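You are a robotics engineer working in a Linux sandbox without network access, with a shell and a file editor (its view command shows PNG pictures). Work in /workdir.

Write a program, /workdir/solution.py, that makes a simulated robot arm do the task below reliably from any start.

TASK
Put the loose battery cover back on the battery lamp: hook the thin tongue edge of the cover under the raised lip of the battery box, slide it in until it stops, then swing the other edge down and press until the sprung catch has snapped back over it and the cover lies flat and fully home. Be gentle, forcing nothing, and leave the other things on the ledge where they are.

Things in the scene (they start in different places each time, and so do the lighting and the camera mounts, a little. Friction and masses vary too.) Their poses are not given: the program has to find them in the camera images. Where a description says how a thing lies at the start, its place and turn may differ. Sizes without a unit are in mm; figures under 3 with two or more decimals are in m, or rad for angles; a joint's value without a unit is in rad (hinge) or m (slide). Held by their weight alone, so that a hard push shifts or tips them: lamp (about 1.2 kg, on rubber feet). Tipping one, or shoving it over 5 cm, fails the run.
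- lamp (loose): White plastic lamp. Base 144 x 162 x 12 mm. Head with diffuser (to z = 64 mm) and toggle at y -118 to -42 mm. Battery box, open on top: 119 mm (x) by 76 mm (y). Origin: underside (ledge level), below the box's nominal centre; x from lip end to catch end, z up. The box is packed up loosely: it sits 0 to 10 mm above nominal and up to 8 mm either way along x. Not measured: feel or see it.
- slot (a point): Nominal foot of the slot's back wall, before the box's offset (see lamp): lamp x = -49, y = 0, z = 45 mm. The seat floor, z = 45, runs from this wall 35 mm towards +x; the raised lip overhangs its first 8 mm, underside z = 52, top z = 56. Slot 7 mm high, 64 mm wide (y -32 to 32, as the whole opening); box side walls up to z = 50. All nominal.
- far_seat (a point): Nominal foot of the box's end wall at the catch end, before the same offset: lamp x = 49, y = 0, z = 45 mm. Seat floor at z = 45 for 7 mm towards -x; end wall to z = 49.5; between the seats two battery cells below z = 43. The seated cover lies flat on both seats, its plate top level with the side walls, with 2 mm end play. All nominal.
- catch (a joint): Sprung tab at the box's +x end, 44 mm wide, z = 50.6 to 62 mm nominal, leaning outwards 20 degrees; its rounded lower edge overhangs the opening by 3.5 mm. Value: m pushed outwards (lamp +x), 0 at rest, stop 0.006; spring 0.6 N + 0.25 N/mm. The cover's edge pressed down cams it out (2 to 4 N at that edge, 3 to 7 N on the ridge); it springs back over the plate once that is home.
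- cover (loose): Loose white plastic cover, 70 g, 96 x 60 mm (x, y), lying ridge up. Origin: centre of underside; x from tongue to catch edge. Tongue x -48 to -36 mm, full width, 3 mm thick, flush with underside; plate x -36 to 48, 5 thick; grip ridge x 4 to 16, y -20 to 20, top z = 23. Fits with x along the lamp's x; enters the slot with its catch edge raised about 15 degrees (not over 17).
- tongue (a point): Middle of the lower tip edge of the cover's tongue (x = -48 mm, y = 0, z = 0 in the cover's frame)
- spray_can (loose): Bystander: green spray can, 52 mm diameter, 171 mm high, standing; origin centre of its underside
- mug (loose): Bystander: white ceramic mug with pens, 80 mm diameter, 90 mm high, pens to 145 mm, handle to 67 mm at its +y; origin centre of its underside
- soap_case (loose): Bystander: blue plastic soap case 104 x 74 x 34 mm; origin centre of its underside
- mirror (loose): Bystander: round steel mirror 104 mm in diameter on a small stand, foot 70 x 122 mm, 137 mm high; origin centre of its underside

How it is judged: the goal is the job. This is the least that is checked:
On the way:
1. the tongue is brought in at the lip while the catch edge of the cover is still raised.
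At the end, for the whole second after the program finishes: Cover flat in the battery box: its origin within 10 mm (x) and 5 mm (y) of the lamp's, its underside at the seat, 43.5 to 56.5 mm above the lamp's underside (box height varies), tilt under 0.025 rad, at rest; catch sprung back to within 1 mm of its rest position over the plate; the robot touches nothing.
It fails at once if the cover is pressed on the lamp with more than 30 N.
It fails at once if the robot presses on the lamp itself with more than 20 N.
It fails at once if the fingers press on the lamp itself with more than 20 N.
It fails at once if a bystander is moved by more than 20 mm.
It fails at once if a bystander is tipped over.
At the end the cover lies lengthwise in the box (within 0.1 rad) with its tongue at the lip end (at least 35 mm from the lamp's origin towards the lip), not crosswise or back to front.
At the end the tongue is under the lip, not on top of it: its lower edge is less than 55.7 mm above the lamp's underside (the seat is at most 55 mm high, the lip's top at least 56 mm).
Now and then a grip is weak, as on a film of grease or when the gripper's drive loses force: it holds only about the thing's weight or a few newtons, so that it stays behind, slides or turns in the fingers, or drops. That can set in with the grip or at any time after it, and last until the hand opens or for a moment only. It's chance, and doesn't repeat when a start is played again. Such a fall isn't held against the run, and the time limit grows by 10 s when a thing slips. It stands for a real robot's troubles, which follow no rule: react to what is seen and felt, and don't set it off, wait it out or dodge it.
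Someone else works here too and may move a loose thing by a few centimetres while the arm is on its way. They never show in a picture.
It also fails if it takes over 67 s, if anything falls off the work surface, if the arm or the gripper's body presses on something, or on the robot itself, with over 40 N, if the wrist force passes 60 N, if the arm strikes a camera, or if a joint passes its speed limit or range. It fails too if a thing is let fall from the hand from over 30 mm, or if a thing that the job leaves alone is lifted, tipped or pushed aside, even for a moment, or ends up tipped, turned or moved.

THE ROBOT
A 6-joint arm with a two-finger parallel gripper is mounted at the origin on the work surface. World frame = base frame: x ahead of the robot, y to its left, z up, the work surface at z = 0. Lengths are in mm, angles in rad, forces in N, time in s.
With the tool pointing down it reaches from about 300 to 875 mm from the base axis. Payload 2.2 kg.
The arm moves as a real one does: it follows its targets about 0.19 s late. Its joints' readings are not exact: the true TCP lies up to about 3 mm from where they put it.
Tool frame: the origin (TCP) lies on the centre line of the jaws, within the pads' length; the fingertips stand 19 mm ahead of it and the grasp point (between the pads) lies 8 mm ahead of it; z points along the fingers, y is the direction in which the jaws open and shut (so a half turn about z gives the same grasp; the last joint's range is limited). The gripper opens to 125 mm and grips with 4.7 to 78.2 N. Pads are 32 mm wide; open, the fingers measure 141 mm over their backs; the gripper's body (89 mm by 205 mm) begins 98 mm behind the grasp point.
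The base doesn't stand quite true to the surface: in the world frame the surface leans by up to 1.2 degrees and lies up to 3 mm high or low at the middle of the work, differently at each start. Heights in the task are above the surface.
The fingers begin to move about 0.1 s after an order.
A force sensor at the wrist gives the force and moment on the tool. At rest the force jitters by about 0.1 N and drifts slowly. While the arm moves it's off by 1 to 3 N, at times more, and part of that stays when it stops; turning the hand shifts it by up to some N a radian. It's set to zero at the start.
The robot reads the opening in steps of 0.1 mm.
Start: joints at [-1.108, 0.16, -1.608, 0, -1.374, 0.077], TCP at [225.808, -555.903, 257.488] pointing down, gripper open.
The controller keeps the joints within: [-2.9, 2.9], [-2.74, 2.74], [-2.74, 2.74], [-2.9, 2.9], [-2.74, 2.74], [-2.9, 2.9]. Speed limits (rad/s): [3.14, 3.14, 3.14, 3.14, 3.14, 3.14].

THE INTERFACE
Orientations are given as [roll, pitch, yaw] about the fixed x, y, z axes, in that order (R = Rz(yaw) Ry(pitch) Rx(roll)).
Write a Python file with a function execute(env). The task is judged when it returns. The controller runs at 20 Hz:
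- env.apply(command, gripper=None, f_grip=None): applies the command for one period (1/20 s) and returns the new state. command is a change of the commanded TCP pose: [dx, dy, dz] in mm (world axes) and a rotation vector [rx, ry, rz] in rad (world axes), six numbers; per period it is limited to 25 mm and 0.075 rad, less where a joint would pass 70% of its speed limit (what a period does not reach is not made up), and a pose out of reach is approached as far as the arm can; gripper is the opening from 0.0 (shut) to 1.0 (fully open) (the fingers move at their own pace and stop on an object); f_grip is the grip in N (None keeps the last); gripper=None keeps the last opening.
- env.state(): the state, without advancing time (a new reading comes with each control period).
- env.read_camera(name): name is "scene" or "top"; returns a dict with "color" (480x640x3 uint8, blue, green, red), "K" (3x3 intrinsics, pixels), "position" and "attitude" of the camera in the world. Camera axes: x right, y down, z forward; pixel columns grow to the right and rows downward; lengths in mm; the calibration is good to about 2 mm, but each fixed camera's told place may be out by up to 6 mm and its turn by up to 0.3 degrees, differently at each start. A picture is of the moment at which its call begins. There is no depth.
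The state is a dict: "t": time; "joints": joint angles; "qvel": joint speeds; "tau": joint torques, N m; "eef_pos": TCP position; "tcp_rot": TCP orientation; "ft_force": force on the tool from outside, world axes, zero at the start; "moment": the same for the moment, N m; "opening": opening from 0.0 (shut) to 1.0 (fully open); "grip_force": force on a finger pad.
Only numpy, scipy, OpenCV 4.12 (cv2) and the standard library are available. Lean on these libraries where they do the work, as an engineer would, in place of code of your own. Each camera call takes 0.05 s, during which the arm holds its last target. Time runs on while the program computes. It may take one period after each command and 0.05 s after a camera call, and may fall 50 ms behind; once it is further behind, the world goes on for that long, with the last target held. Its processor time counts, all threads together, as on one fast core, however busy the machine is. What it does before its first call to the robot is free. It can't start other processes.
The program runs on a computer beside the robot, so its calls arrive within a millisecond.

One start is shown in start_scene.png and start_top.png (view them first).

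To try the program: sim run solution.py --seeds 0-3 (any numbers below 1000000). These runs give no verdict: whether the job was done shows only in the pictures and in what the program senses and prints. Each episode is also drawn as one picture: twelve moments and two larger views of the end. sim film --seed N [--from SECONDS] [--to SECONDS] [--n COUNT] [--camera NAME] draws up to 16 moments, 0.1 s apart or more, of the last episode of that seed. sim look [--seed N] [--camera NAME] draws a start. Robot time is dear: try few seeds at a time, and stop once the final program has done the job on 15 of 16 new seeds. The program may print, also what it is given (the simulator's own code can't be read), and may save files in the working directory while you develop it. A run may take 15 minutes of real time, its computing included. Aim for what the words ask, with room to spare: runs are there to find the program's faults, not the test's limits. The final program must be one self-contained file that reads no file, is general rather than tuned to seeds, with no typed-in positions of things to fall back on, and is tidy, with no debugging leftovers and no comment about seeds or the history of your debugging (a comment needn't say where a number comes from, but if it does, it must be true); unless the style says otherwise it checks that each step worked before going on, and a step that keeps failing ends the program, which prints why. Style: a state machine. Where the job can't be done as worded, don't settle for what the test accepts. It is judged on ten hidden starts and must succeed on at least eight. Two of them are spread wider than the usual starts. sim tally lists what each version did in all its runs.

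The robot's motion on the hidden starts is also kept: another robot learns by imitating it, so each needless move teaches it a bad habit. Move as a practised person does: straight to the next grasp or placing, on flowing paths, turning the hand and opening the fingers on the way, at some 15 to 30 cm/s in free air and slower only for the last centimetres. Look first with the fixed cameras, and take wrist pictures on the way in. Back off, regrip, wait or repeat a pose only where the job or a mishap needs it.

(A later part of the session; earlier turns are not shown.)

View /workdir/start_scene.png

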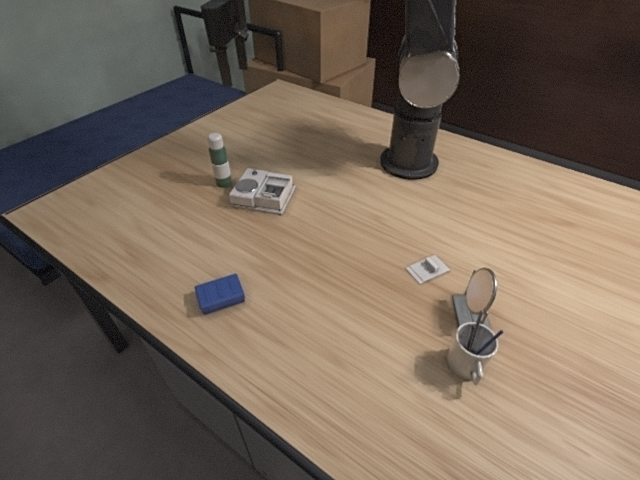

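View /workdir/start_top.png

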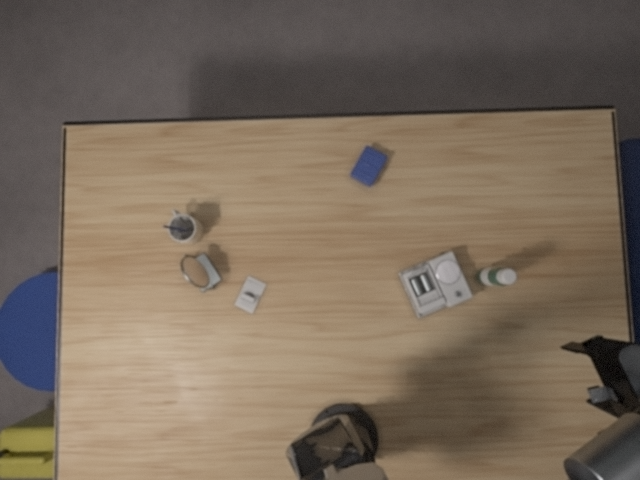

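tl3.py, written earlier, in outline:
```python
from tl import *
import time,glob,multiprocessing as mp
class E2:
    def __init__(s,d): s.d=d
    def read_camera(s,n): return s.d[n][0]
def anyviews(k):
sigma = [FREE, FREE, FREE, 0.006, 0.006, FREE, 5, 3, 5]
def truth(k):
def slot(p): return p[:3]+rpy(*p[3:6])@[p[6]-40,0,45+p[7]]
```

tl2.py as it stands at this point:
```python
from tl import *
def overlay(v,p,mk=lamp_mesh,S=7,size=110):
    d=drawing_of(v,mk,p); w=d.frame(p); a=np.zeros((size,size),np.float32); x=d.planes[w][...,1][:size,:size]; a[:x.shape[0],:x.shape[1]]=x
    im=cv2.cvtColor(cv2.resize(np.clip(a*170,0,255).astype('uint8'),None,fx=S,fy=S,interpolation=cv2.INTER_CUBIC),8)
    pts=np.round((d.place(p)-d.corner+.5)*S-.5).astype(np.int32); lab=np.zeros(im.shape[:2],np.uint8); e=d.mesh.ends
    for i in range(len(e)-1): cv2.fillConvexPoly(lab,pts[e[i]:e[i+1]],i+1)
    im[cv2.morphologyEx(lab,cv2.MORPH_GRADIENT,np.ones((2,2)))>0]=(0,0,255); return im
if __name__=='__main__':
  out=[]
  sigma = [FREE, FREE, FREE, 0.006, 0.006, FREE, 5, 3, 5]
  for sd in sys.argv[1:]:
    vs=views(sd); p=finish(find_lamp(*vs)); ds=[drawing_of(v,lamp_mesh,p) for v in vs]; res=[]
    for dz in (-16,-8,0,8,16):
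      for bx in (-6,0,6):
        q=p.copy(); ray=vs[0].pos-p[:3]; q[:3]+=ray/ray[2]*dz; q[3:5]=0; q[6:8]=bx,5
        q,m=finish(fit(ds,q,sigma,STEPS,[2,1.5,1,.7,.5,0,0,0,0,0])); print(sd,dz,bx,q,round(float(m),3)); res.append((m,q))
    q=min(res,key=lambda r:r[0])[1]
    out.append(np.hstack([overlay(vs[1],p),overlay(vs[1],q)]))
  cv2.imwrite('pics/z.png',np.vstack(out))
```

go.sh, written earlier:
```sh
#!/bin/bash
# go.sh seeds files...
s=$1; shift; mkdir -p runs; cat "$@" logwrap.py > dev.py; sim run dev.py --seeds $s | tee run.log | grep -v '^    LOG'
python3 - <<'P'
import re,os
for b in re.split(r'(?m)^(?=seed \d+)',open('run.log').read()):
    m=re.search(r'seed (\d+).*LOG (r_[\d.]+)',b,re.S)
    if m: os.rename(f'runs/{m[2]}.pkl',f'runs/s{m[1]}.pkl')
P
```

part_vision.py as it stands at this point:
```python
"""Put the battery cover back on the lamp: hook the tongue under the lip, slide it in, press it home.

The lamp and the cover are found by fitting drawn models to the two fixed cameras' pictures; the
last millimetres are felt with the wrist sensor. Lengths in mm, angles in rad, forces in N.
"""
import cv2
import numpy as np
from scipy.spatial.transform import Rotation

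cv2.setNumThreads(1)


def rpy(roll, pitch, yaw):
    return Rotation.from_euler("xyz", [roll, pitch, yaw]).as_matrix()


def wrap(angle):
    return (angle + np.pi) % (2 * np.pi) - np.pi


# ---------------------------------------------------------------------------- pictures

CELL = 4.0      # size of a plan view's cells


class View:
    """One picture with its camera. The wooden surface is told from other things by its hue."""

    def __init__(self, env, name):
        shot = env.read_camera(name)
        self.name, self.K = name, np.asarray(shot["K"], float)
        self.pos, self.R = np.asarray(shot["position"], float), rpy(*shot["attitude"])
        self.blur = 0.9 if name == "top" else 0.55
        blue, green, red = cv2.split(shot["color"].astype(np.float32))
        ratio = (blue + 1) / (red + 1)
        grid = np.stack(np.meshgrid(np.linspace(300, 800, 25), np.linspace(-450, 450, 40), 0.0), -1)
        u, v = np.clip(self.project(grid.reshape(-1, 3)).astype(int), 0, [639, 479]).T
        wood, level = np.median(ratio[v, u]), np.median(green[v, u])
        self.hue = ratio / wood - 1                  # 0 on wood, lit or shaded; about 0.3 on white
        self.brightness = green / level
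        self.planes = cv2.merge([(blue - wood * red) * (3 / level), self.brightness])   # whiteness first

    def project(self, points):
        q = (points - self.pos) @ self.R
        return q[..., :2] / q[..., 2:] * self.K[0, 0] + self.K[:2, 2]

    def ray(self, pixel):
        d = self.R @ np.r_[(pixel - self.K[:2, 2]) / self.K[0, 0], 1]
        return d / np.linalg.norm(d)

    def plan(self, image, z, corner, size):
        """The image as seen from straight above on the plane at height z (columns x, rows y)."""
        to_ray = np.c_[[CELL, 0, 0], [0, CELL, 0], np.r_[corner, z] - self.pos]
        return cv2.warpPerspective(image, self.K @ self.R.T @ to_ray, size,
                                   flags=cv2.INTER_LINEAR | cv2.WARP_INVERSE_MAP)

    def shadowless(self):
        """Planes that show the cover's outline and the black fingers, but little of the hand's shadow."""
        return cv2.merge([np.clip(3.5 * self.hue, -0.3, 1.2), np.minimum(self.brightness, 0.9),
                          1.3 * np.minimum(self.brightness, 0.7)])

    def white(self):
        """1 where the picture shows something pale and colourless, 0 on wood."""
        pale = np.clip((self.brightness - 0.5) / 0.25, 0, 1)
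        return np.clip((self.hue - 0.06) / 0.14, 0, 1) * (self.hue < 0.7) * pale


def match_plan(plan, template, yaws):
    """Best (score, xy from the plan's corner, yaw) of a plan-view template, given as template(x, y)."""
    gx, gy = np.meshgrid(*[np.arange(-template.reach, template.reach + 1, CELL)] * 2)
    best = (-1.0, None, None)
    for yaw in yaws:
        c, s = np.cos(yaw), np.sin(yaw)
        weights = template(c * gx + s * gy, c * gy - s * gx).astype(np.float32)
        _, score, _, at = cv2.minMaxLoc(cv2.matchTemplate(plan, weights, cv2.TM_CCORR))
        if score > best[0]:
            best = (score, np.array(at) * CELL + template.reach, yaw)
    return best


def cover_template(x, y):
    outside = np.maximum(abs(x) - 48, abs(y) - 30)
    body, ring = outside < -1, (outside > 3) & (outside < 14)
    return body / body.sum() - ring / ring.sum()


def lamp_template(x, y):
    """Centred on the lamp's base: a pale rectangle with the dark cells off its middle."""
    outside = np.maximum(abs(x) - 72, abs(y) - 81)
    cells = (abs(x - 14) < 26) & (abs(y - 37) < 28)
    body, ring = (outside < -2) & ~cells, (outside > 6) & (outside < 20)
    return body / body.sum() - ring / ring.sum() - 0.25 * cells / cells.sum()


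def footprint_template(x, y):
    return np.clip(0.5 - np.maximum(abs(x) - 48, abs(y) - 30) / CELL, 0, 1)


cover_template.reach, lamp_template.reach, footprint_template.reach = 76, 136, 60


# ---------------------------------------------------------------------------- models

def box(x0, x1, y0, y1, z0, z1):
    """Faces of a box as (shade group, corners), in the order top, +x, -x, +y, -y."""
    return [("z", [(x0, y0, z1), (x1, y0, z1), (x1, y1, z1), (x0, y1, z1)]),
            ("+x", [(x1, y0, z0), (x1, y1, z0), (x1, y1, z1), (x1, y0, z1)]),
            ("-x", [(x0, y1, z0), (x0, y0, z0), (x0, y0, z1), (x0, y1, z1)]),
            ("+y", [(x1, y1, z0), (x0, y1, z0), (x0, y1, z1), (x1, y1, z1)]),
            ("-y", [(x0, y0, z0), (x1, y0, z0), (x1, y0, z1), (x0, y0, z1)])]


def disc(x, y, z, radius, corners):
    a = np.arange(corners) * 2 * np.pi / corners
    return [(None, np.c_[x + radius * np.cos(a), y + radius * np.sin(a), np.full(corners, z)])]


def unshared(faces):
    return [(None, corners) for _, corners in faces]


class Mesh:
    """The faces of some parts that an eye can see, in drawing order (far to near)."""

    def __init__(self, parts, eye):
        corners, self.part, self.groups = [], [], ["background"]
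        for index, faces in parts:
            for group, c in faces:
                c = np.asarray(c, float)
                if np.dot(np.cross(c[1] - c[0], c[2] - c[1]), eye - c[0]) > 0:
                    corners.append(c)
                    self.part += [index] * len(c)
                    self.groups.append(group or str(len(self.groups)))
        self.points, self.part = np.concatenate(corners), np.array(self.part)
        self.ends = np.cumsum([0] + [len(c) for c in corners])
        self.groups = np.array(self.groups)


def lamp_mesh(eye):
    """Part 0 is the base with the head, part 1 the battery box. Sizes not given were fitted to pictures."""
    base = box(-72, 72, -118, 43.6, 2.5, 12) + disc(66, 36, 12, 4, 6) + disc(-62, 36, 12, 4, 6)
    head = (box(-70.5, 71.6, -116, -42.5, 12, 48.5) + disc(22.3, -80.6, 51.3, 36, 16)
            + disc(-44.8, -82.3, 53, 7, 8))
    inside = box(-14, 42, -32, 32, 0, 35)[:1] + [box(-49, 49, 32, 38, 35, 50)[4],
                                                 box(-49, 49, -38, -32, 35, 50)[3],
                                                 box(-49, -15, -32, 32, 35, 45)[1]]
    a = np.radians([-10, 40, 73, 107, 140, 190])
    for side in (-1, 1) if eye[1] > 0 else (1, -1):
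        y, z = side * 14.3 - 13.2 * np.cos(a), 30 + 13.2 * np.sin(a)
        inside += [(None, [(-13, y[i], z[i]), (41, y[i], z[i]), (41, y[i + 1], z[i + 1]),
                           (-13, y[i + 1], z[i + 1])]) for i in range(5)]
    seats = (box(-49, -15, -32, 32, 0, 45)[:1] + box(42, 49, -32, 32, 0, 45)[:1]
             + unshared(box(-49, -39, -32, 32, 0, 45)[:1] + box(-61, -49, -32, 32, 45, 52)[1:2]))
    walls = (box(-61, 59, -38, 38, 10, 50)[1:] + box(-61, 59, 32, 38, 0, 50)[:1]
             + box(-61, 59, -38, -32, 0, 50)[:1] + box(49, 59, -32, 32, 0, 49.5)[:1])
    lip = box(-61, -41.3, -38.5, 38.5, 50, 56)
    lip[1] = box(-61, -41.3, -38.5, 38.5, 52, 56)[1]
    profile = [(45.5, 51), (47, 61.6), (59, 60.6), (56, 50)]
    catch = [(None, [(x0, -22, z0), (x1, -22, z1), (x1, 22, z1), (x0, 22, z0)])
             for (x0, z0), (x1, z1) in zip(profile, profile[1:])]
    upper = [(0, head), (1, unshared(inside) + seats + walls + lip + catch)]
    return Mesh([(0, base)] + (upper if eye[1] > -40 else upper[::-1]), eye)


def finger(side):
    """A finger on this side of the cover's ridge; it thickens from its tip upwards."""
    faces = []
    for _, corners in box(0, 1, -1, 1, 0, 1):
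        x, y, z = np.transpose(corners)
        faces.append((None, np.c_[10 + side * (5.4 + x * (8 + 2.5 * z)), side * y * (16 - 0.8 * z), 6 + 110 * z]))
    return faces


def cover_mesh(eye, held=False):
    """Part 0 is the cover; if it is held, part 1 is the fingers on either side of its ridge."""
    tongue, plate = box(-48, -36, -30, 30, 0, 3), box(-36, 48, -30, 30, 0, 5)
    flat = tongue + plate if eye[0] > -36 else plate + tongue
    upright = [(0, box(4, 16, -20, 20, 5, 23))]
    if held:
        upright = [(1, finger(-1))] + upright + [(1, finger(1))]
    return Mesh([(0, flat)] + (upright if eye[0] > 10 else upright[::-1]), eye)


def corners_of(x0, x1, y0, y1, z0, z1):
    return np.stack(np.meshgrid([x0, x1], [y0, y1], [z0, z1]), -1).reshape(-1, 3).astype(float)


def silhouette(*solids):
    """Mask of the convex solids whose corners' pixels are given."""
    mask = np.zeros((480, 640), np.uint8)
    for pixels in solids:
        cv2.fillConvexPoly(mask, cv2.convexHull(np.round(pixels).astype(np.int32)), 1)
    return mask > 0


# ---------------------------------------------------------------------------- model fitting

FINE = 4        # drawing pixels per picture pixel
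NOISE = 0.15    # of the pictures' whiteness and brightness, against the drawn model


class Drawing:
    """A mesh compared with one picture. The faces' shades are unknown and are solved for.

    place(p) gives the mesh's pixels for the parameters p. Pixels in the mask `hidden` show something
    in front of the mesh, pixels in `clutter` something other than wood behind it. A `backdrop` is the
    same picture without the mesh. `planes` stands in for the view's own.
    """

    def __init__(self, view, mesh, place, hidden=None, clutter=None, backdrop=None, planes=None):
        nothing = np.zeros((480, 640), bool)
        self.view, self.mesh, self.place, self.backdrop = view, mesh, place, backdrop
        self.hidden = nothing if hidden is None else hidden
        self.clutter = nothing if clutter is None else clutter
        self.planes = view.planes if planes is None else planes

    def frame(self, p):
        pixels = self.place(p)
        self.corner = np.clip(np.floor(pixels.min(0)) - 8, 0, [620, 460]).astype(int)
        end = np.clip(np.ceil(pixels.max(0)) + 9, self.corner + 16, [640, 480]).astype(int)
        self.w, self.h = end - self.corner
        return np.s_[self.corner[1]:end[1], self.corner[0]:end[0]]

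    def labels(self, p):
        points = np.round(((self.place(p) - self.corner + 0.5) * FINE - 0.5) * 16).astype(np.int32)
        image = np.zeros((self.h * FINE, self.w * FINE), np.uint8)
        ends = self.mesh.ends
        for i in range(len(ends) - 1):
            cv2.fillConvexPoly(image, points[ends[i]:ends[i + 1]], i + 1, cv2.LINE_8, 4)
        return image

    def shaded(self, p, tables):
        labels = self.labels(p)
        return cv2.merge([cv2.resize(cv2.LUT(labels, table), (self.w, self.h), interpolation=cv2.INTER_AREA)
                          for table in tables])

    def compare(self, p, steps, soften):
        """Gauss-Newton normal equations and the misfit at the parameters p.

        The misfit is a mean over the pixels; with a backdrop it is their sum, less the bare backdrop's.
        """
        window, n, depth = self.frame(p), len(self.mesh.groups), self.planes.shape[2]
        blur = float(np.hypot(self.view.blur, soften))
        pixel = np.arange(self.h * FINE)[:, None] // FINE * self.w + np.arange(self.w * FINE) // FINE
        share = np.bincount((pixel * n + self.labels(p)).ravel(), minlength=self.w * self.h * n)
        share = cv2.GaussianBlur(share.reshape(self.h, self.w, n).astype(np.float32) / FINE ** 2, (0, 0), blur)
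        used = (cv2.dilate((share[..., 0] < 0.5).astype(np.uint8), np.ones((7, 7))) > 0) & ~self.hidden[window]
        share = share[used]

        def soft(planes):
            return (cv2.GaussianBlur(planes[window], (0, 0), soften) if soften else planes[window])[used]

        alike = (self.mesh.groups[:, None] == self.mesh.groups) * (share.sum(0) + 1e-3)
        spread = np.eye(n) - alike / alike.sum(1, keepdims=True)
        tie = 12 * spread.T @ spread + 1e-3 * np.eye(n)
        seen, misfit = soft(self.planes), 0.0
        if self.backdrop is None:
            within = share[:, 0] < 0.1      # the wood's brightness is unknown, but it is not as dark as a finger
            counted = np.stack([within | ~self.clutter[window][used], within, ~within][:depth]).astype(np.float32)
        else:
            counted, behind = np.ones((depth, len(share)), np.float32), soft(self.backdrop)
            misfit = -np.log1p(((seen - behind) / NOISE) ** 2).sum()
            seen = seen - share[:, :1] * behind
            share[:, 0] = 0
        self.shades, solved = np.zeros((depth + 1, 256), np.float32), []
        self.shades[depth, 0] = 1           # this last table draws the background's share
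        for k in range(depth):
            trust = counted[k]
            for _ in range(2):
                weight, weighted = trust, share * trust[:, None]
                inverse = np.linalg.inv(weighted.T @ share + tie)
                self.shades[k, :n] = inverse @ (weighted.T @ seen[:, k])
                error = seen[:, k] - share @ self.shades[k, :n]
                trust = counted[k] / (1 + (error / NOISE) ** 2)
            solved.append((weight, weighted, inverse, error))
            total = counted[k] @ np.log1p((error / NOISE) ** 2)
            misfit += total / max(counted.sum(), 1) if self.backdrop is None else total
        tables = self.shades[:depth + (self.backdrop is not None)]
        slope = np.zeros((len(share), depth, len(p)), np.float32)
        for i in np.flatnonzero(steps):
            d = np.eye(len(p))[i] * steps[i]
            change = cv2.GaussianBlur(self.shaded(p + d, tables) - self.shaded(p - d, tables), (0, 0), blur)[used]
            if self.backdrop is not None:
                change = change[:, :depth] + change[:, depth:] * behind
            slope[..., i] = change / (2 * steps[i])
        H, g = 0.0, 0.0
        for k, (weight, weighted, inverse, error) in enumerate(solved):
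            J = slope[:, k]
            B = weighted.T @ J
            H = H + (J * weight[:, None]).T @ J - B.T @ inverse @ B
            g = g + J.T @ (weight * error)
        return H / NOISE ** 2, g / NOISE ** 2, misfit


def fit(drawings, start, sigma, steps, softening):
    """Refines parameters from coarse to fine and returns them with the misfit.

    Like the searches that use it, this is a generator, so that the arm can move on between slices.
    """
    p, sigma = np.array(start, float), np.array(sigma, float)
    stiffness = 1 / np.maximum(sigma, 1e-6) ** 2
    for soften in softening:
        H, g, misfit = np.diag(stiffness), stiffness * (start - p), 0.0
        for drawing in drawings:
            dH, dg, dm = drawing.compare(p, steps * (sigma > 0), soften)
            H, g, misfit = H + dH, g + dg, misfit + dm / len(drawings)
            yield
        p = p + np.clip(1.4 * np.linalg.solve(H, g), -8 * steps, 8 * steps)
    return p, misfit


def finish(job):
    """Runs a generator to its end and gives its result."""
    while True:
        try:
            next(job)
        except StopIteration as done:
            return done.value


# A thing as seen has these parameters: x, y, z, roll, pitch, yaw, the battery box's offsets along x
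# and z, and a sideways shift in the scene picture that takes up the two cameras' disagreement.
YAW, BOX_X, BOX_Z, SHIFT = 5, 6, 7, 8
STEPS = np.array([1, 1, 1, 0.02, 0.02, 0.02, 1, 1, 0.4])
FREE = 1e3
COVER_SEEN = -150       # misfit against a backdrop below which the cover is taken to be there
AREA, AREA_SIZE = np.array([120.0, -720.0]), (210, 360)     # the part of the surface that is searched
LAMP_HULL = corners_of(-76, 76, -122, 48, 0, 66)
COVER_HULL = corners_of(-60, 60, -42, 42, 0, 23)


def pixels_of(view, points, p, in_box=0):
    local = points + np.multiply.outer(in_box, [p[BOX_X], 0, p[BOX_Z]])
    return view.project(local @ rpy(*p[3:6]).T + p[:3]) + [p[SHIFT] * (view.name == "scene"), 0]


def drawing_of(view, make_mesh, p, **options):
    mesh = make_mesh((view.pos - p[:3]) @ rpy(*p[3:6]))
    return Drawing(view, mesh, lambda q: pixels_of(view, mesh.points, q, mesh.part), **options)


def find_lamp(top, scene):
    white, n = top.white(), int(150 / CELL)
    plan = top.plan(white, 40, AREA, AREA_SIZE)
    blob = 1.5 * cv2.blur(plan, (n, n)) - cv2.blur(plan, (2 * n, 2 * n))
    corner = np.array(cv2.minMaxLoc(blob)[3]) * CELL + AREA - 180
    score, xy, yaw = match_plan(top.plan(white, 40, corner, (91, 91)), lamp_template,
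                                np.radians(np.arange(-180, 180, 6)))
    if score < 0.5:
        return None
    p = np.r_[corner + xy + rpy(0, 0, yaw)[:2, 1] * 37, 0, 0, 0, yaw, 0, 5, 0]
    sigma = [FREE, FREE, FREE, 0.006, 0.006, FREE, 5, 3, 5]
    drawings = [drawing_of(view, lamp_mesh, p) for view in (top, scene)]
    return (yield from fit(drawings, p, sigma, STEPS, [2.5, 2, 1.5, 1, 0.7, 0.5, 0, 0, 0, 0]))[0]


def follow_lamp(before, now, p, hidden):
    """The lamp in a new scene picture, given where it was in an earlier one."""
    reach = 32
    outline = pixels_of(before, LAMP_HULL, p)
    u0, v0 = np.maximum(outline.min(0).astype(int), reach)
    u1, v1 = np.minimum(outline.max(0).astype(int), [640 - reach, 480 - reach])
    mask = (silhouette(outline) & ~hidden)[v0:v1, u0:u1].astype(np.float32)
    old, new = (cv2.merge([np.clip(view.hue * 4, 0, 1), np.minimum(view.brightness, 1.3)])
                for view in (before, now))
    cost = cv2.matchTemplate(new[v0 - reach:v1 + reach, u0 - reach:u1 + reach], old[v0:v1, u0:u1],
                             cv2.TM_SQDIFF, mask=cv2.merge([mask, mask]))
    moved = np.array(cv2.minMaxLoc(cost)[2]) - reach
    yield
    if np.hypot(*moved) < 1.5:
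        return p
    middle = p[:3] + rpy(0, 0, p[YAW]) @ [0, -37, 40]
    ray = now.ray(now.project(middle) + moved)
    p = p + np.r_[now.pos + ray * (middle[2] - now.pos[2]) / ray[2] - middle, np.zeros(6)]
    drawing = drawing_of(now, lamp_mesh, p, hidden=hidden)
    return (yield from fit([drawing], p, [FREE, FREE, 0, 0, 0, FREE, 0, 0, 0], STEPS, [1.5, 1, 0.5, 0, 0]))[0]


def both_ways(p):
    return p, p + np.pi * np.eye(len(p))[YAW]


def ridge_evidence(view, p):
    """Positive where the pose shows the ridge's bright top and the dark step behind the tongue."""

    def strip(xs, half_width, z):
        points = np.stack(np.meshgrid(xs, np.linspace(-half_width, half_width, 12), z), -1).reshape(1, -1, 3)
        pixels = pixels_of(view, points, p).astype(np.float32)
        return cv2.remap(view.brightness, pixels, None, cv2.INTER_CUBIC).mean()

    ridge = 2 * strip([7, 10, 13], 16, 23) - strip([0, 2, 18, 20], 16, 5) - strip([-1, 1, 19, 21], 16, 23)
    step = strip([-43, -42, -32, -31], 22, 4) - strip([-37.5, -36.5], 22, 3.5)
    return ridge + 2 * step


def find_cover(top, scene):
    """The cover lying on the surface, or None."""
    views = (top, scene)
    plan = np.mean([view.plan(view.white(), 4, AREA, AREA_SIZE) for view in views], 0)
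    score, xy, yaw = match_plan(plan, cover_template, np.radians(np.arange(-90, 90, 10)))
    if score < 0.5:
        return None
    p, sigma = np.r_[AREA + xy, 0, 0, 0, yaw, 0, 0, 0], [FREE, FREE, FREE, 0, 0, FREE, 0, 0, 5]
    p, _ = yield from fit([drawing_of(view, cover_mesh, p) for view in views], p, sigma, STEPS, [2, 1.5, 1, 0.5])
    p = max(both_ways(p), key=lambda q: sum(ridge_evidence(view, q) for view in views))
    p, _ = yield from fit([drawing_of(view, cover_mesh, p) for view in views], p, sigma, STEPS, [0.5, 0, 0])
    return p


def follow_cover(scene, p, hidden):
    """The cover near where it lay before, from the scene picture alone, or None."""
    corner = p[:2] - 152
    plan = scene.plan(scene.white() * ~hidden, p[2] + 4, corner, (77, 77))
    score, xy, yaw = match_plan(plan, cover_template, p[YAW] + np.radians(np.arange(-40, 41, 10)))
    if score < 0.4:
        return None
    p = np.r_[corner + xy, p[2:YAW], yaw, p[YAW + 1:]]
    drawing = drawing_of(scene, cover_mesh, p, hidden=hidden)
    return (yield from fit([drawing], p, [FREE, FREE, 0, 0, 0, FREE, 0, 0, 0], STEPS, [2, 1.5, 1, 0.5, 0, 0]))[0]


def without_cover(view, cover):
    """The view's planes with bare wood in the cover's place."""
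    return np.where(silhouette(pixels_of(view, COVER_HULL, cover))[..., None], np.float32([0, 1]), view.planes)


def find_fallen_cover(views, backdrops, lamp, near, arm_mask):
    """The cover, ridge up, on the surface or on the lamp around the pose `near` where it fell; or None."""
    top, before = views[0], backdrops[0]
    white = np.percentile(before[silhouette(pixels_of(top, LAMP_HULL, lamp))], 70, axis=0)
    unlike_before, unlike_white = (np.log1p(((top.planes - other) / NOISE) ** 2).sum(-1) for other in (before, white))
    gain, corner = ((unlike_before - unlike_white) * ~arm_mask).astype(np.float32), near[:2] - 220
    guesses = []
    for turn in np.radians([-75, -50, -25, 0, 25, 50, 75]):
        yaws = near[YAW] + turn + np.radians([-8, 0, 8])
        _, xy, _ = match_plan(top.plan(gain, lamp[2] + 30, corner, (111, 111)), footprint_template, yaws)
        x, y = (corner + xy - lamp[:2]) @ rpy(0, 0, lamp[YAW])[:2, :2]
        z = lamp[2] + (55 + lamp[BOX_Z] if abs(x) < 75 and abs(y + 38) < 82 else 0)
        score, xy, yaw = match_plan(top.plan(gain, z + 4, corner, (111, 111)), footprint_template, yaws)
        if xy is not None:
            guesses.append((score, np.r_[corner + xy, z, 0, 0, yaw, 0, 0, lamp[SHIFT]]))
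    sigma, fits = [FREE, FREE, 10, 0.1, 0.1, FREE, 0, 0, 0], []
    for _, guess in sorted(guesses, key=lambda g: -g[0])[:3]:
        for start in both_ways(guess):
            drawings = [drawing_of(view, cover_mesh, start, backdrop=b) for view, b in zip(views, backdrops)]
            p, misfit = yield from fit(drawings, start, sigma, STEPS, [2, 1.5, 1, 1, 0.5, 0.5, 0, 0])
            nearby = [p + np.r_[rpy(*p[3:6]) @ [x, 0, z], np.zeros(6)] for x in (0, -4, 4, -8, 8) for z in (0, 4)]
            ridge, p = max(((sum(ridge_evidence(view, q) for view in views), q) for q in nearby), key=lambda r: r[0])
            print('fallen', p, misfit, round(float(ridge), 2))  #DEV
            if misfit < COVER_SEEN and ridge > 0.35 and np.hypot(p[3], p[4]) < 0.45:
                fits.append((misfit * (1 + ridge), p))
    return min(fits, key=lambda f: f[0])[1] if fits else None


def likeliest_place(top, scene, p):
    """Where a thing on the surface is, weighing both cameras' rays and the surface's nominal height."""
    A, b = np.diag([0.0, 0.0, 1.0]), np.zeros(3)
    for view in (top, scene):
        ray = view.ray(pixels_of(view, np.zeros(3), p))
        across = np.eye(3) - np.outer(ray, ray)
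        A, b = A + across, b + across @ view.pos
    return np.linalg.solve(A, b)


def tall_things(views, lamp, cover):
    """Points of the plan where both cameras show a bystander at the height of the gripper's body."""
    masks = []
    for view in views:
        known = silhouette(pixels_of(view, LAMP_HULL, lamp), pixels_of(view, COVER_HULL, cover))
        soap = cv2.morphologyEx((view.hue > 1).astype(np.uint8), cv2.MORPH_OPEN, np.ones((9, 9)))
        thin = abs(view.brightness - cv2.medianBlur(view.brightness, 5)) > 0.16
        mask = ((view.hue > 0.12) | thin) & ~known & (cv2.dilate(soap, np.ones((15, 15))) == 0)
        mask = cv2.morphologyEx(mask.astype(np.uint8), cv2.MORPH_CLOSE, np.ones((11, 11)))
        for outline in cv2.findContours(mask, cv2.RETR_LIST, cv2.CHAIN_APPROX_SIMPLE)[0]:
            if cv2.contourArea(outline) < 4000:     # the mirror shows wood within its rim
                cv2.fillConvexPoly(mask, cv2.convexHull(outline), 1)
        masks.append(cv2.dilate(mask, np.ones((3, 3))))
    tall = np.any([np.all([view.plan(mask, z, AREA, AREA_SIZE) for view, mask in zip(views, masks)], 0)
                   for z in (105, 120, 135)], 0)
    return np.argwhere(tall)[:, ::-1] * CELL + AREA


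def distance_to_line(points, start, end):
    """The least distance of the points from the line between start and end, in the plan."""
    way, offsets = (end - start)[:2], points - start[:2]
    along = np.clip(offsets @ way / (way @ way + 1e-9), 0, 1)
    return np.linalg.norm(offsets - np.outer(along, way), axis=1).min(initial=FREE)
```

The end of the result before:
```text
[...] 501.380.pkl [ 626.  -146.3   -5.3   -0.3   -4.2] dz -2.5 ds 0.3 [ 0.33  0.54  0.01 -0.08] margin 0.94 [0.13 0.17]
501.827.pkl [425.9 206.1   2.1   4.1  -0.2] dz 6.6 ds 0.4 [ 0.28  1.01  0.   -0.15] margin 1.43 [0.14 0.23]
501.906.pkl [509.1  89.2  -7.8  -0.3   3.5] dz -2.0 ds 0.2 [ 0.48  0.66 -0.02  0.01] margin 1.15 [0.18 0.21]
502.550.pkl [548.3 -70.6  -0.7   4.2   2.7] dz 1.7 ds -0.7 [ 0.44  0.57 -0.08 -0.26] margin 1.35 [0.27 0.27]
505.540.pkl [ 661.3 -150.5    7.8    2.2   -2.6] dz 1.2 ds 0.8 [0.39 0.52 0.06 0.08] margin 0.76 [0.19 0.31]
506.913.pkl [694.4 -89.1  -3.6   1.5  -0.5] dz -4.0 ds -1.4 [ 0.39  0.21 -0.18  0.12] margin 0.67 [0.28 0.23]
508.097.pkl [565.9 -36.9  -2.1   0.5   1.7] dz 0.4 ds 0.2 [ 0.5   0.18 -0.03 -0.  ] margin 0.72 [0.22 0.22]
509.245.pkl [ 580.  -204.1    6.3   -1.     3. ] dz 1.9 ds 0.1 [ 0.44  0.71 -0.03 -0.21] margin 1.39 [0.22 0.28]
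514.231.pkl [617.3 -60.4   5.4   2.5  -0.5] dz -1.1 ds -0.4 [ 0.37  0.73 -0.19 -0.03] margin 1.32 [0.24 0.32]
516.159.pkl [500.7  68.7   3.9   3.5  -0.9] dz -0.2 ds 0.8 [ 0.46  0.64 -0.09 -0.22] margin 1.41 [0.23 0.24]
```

```bash
cd /workdir && cat > tl5.py <<'E'
from tl3 import *
from tl2 import overlay
out=[]
for k in sys.argv[1:]:
    vs=anyviews(k); c=finish(find_cover(*vs)); print(c)
    out.append(np.vstack([overlay(v,c,cover_mesh,8,56) for v in vs]+[overlay(vs[1],c*[1,1,1,1,1,1,1,1,1],lambda e:Mesh([(0,box(-1,1,-1,1,0,1)+box(-48,-47,-30,-29,0,1)+box(47,48,29,30,0,1)+box(-48,-47,29,30,0,1)+box(47,48,-30,-29,0,1))],e),8,56)]))
cv2.imwrite('pics/z.png',np.hstack(out))
E
OPENBLAS_NUM_THREADS=1 python3 tl5.py data/d_493.045.pkl data/d_469.128.pkl data/d_483.902.pkl 12
```

View /workdir/pics/z.png

```text
[ 515.344 -105.229    7.435    0.       0.       1.125    0.       0.      -5.372]
[ 464.49  -183.668   -3.396    0.       0.       1.312    0.       0.      -4.239]
[ 626.962 -124.703   11.138    0.       0.       0.815    0.       0.      -0.962]
[393.965 325.521  -7.125   0.      0.      3.822   0.      0.     -1.502]
```

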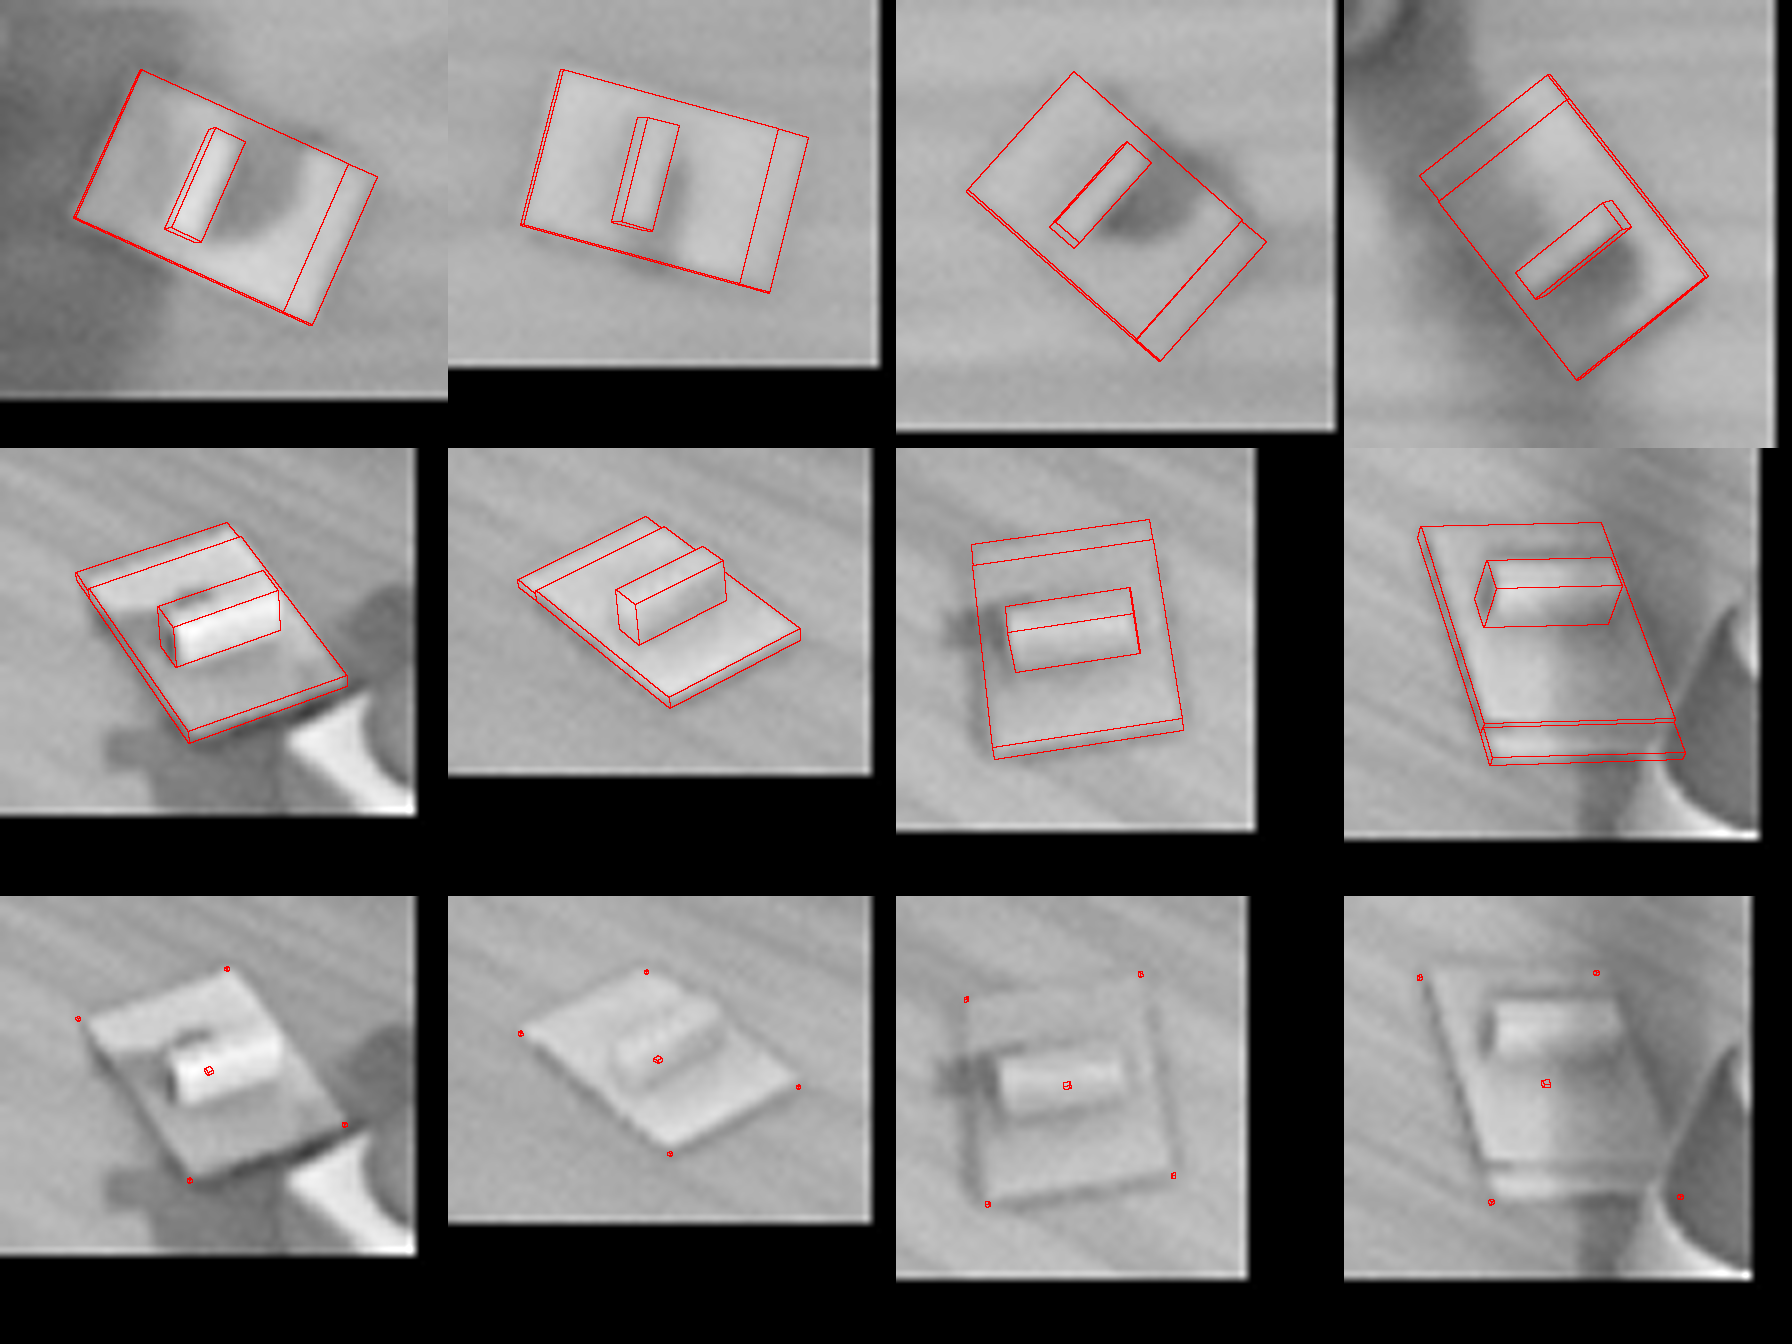

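```bash
cd /workdir && python3 - <<'E'
t=open('part_vision.py').read()
a="key=lambda q: sum(ridge_evidence(view, q) for view in views))\n    p, _ = yield"
assert t.count(a)==1
open('part_vision.py','w').write(t.replace(a,"key=lambda q: 2 * ridge_evidence(top, q) + ridge_evidence(scene, q))\n    p, _ = yield"))
E
cat > part_miss.py <<'E'

_sw=Job.swing
def swing(self):
    if self.misses<2: raise Setback('forced miss',self.back_out)
    return _sw(self)
Job.swing=swing
E
./go.sh 105,107 part_vision.py part_ctrl.py part_dbg.py; ./go.sh 41 part_vision.py part_ctrl.py part_dbg.py part_miss.py; python3 pl.py 41 6 24
```

View /workdir/pics/p.png

```text
seed 105: ran (18.92 s, 0.72 s of it while the program computed)
  peaks (forces smoothed over 0.04 s; joint_speed as a share of its limit): {'wrist_N': 12.6, 'joint_speed': 0.4}; upsets: ['cover was moved 29 mm at 3.1 s']
  printed:
    L [519.13 264.37  24.51   0.01  -0.02   0.    -0.63   6.78  -2.76] 
    C [ 530.66 -128.42   23.68    0.      0.      0.94    0.      0.     -2.24] [ -2.24  -8.27 -17.73] side 0
    C2 [22.12 18.38  0.    0.    0.    0.01  0.    0.    0.  ]
    touch [-0.08  0.14 -2.42] 0
    hand [-7.88 -7.78  3.37 -0.64  0.  ] [-6.28 -5.87  3.58 -3.59  0.  ] 0.343 0.334
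    hand [-3.15 -8.27  3.37 -0.64  0.  ] [-3.07 -8.08  2.51 -1.13 -0.04] 0.379 0.370
    land [ 0.02 -0.01 -2.17]
    wall [-29.13 -27.92  46.11]
    slot [-3.23  5.5   0.19]
    home 59 pitch 0.061 proud 0.3 [3.61 8.26] [  0.96   0.65 -11.87]
    check -1277.1824
    17.6 s: the cover is home.
seed 107: ran (17.32 s, 0.47 s of it while the program computed)
  peaks (forces smoothed over 0.04 s; joint_speed as a share of its limit): {'wrist_N': 10.28, 'joint_speed': 0.34}
  printed:
    L [464.02 211.3   -6.66   0.02   0.02   0.21   7.97  -0.06   1.27] 
    C [ 427.91 -230.89   -5.58    0.      0.      1.03    0.      0.      0.44] [0.83 2.13 4.11] side 0
    touch [-0.05  0.1   3.89] 0
    hand [ 0.44  7.61  4.17 -0.46  0.  ] [ 0.5   7.62  3.94 -0.37 -0.02] 0.250 0.249
    hand [ 0.92  3.44  4.17 -0.46  0.  ] [ 1.11  3.16  1.7  -2.52 -0.03] 0.400 0.400
    land [ 0.05 -0.11  0.21]
    wall [-31.12 -31.33  46.53]
    slot [-3.4   1.27  0.65]
    home 53 pitch 0.032 proud -0.4 [0.97 8.89] [ 1.46 -0.17 -9.86]
    check -1123.9071
    16.0 s: the cover is home.
seed 105 drawn, picture: /workdir/pics/film_98_105.png
seed 107 drawn, picture: /workdir/pics/film_98_107.png
2 run
seed 41: ran (45.62 s, 0.67 s of it while the program computed)
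  peaks (forces smoothed over 0.04 s; joint_speed as a share of its limit): {'wrist_N': 10.28, 'joint_speed': 0.4}; upsets: ['cover was moved 15 mm at 3.1 s']
  printed:
    L [596.75 171.86  -0.49  -0.01   0.     0.29   1.47   6.76  -2.28] 
    C [637.41 -41.24   3.52   0.     0.     3.98   0.     0.    -2.59] [ 1.64 -3.33 -2.68] side 0
    C2 [  0.04 -14.94   0.     0.     0.    -0.     0.     0.     0.  ]
    touch [ 0.07 -0.09  4.16] 0
    hand [ 7.32 -5.25  5.54 -0.2   0.  ] [ 7.56 -4.92  4.13 -1.49  0.05] 0.293 0.281
    hand [ 7.65 -5.18  5.54 -0.2   0.  ] [ 7.87 -5.    6.91 -0.23 -0.19] 0.219 0.230
    land [-0.16  0.45  0.63]
    wall [-31.47 -34.37  46.99]
    slot [-4.02 -1.89  0.64]
    14.8 s, swing: forced miss
    hand [ 7.77 -5.14  5.54 -0.2   0.  ] [ 7.71 -5.23  7.62  1.41 -0.1 ] 0.206 0.201
    land [-0.05 -0.26  0.57]
    wall [-31.5  -34.4   46.65]
    slot [-4.1  -1.84  0.46]
    22.3 s, swing: forced miss
    found [632.74 -62.26   3.52   0.     0.    -2.33   0.     0.    -2.59]
    touch [-0.07 -0.54 -0.21] 0
    hand [ 7.62 -5.09 -0.61 -0.33  0.  ] [ 7.88 -5.04 -1.9  -1.38  0.05] 0.290 0.288
    hand [ 7.6  -4.64 -0.61 -0.33  0.  ] [ 7.57 -4.63  1.43  1.01 -0.14] 0.218 0.211
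    land [-0.08  0.37  0.29]
    wall [-31.28 -34.58  47.15]
    slot [-3.68 -2.49  0.76]
    home 52 pitch 0.032 proud -0.8 [1.28 6.89] [ 0.73 -0.28 -8.17]
    check -2047.0454
    44.3 s: the cover is home.
seed 41 drawn, picture: /workdir/pics/film_99_41.png
1 run
```

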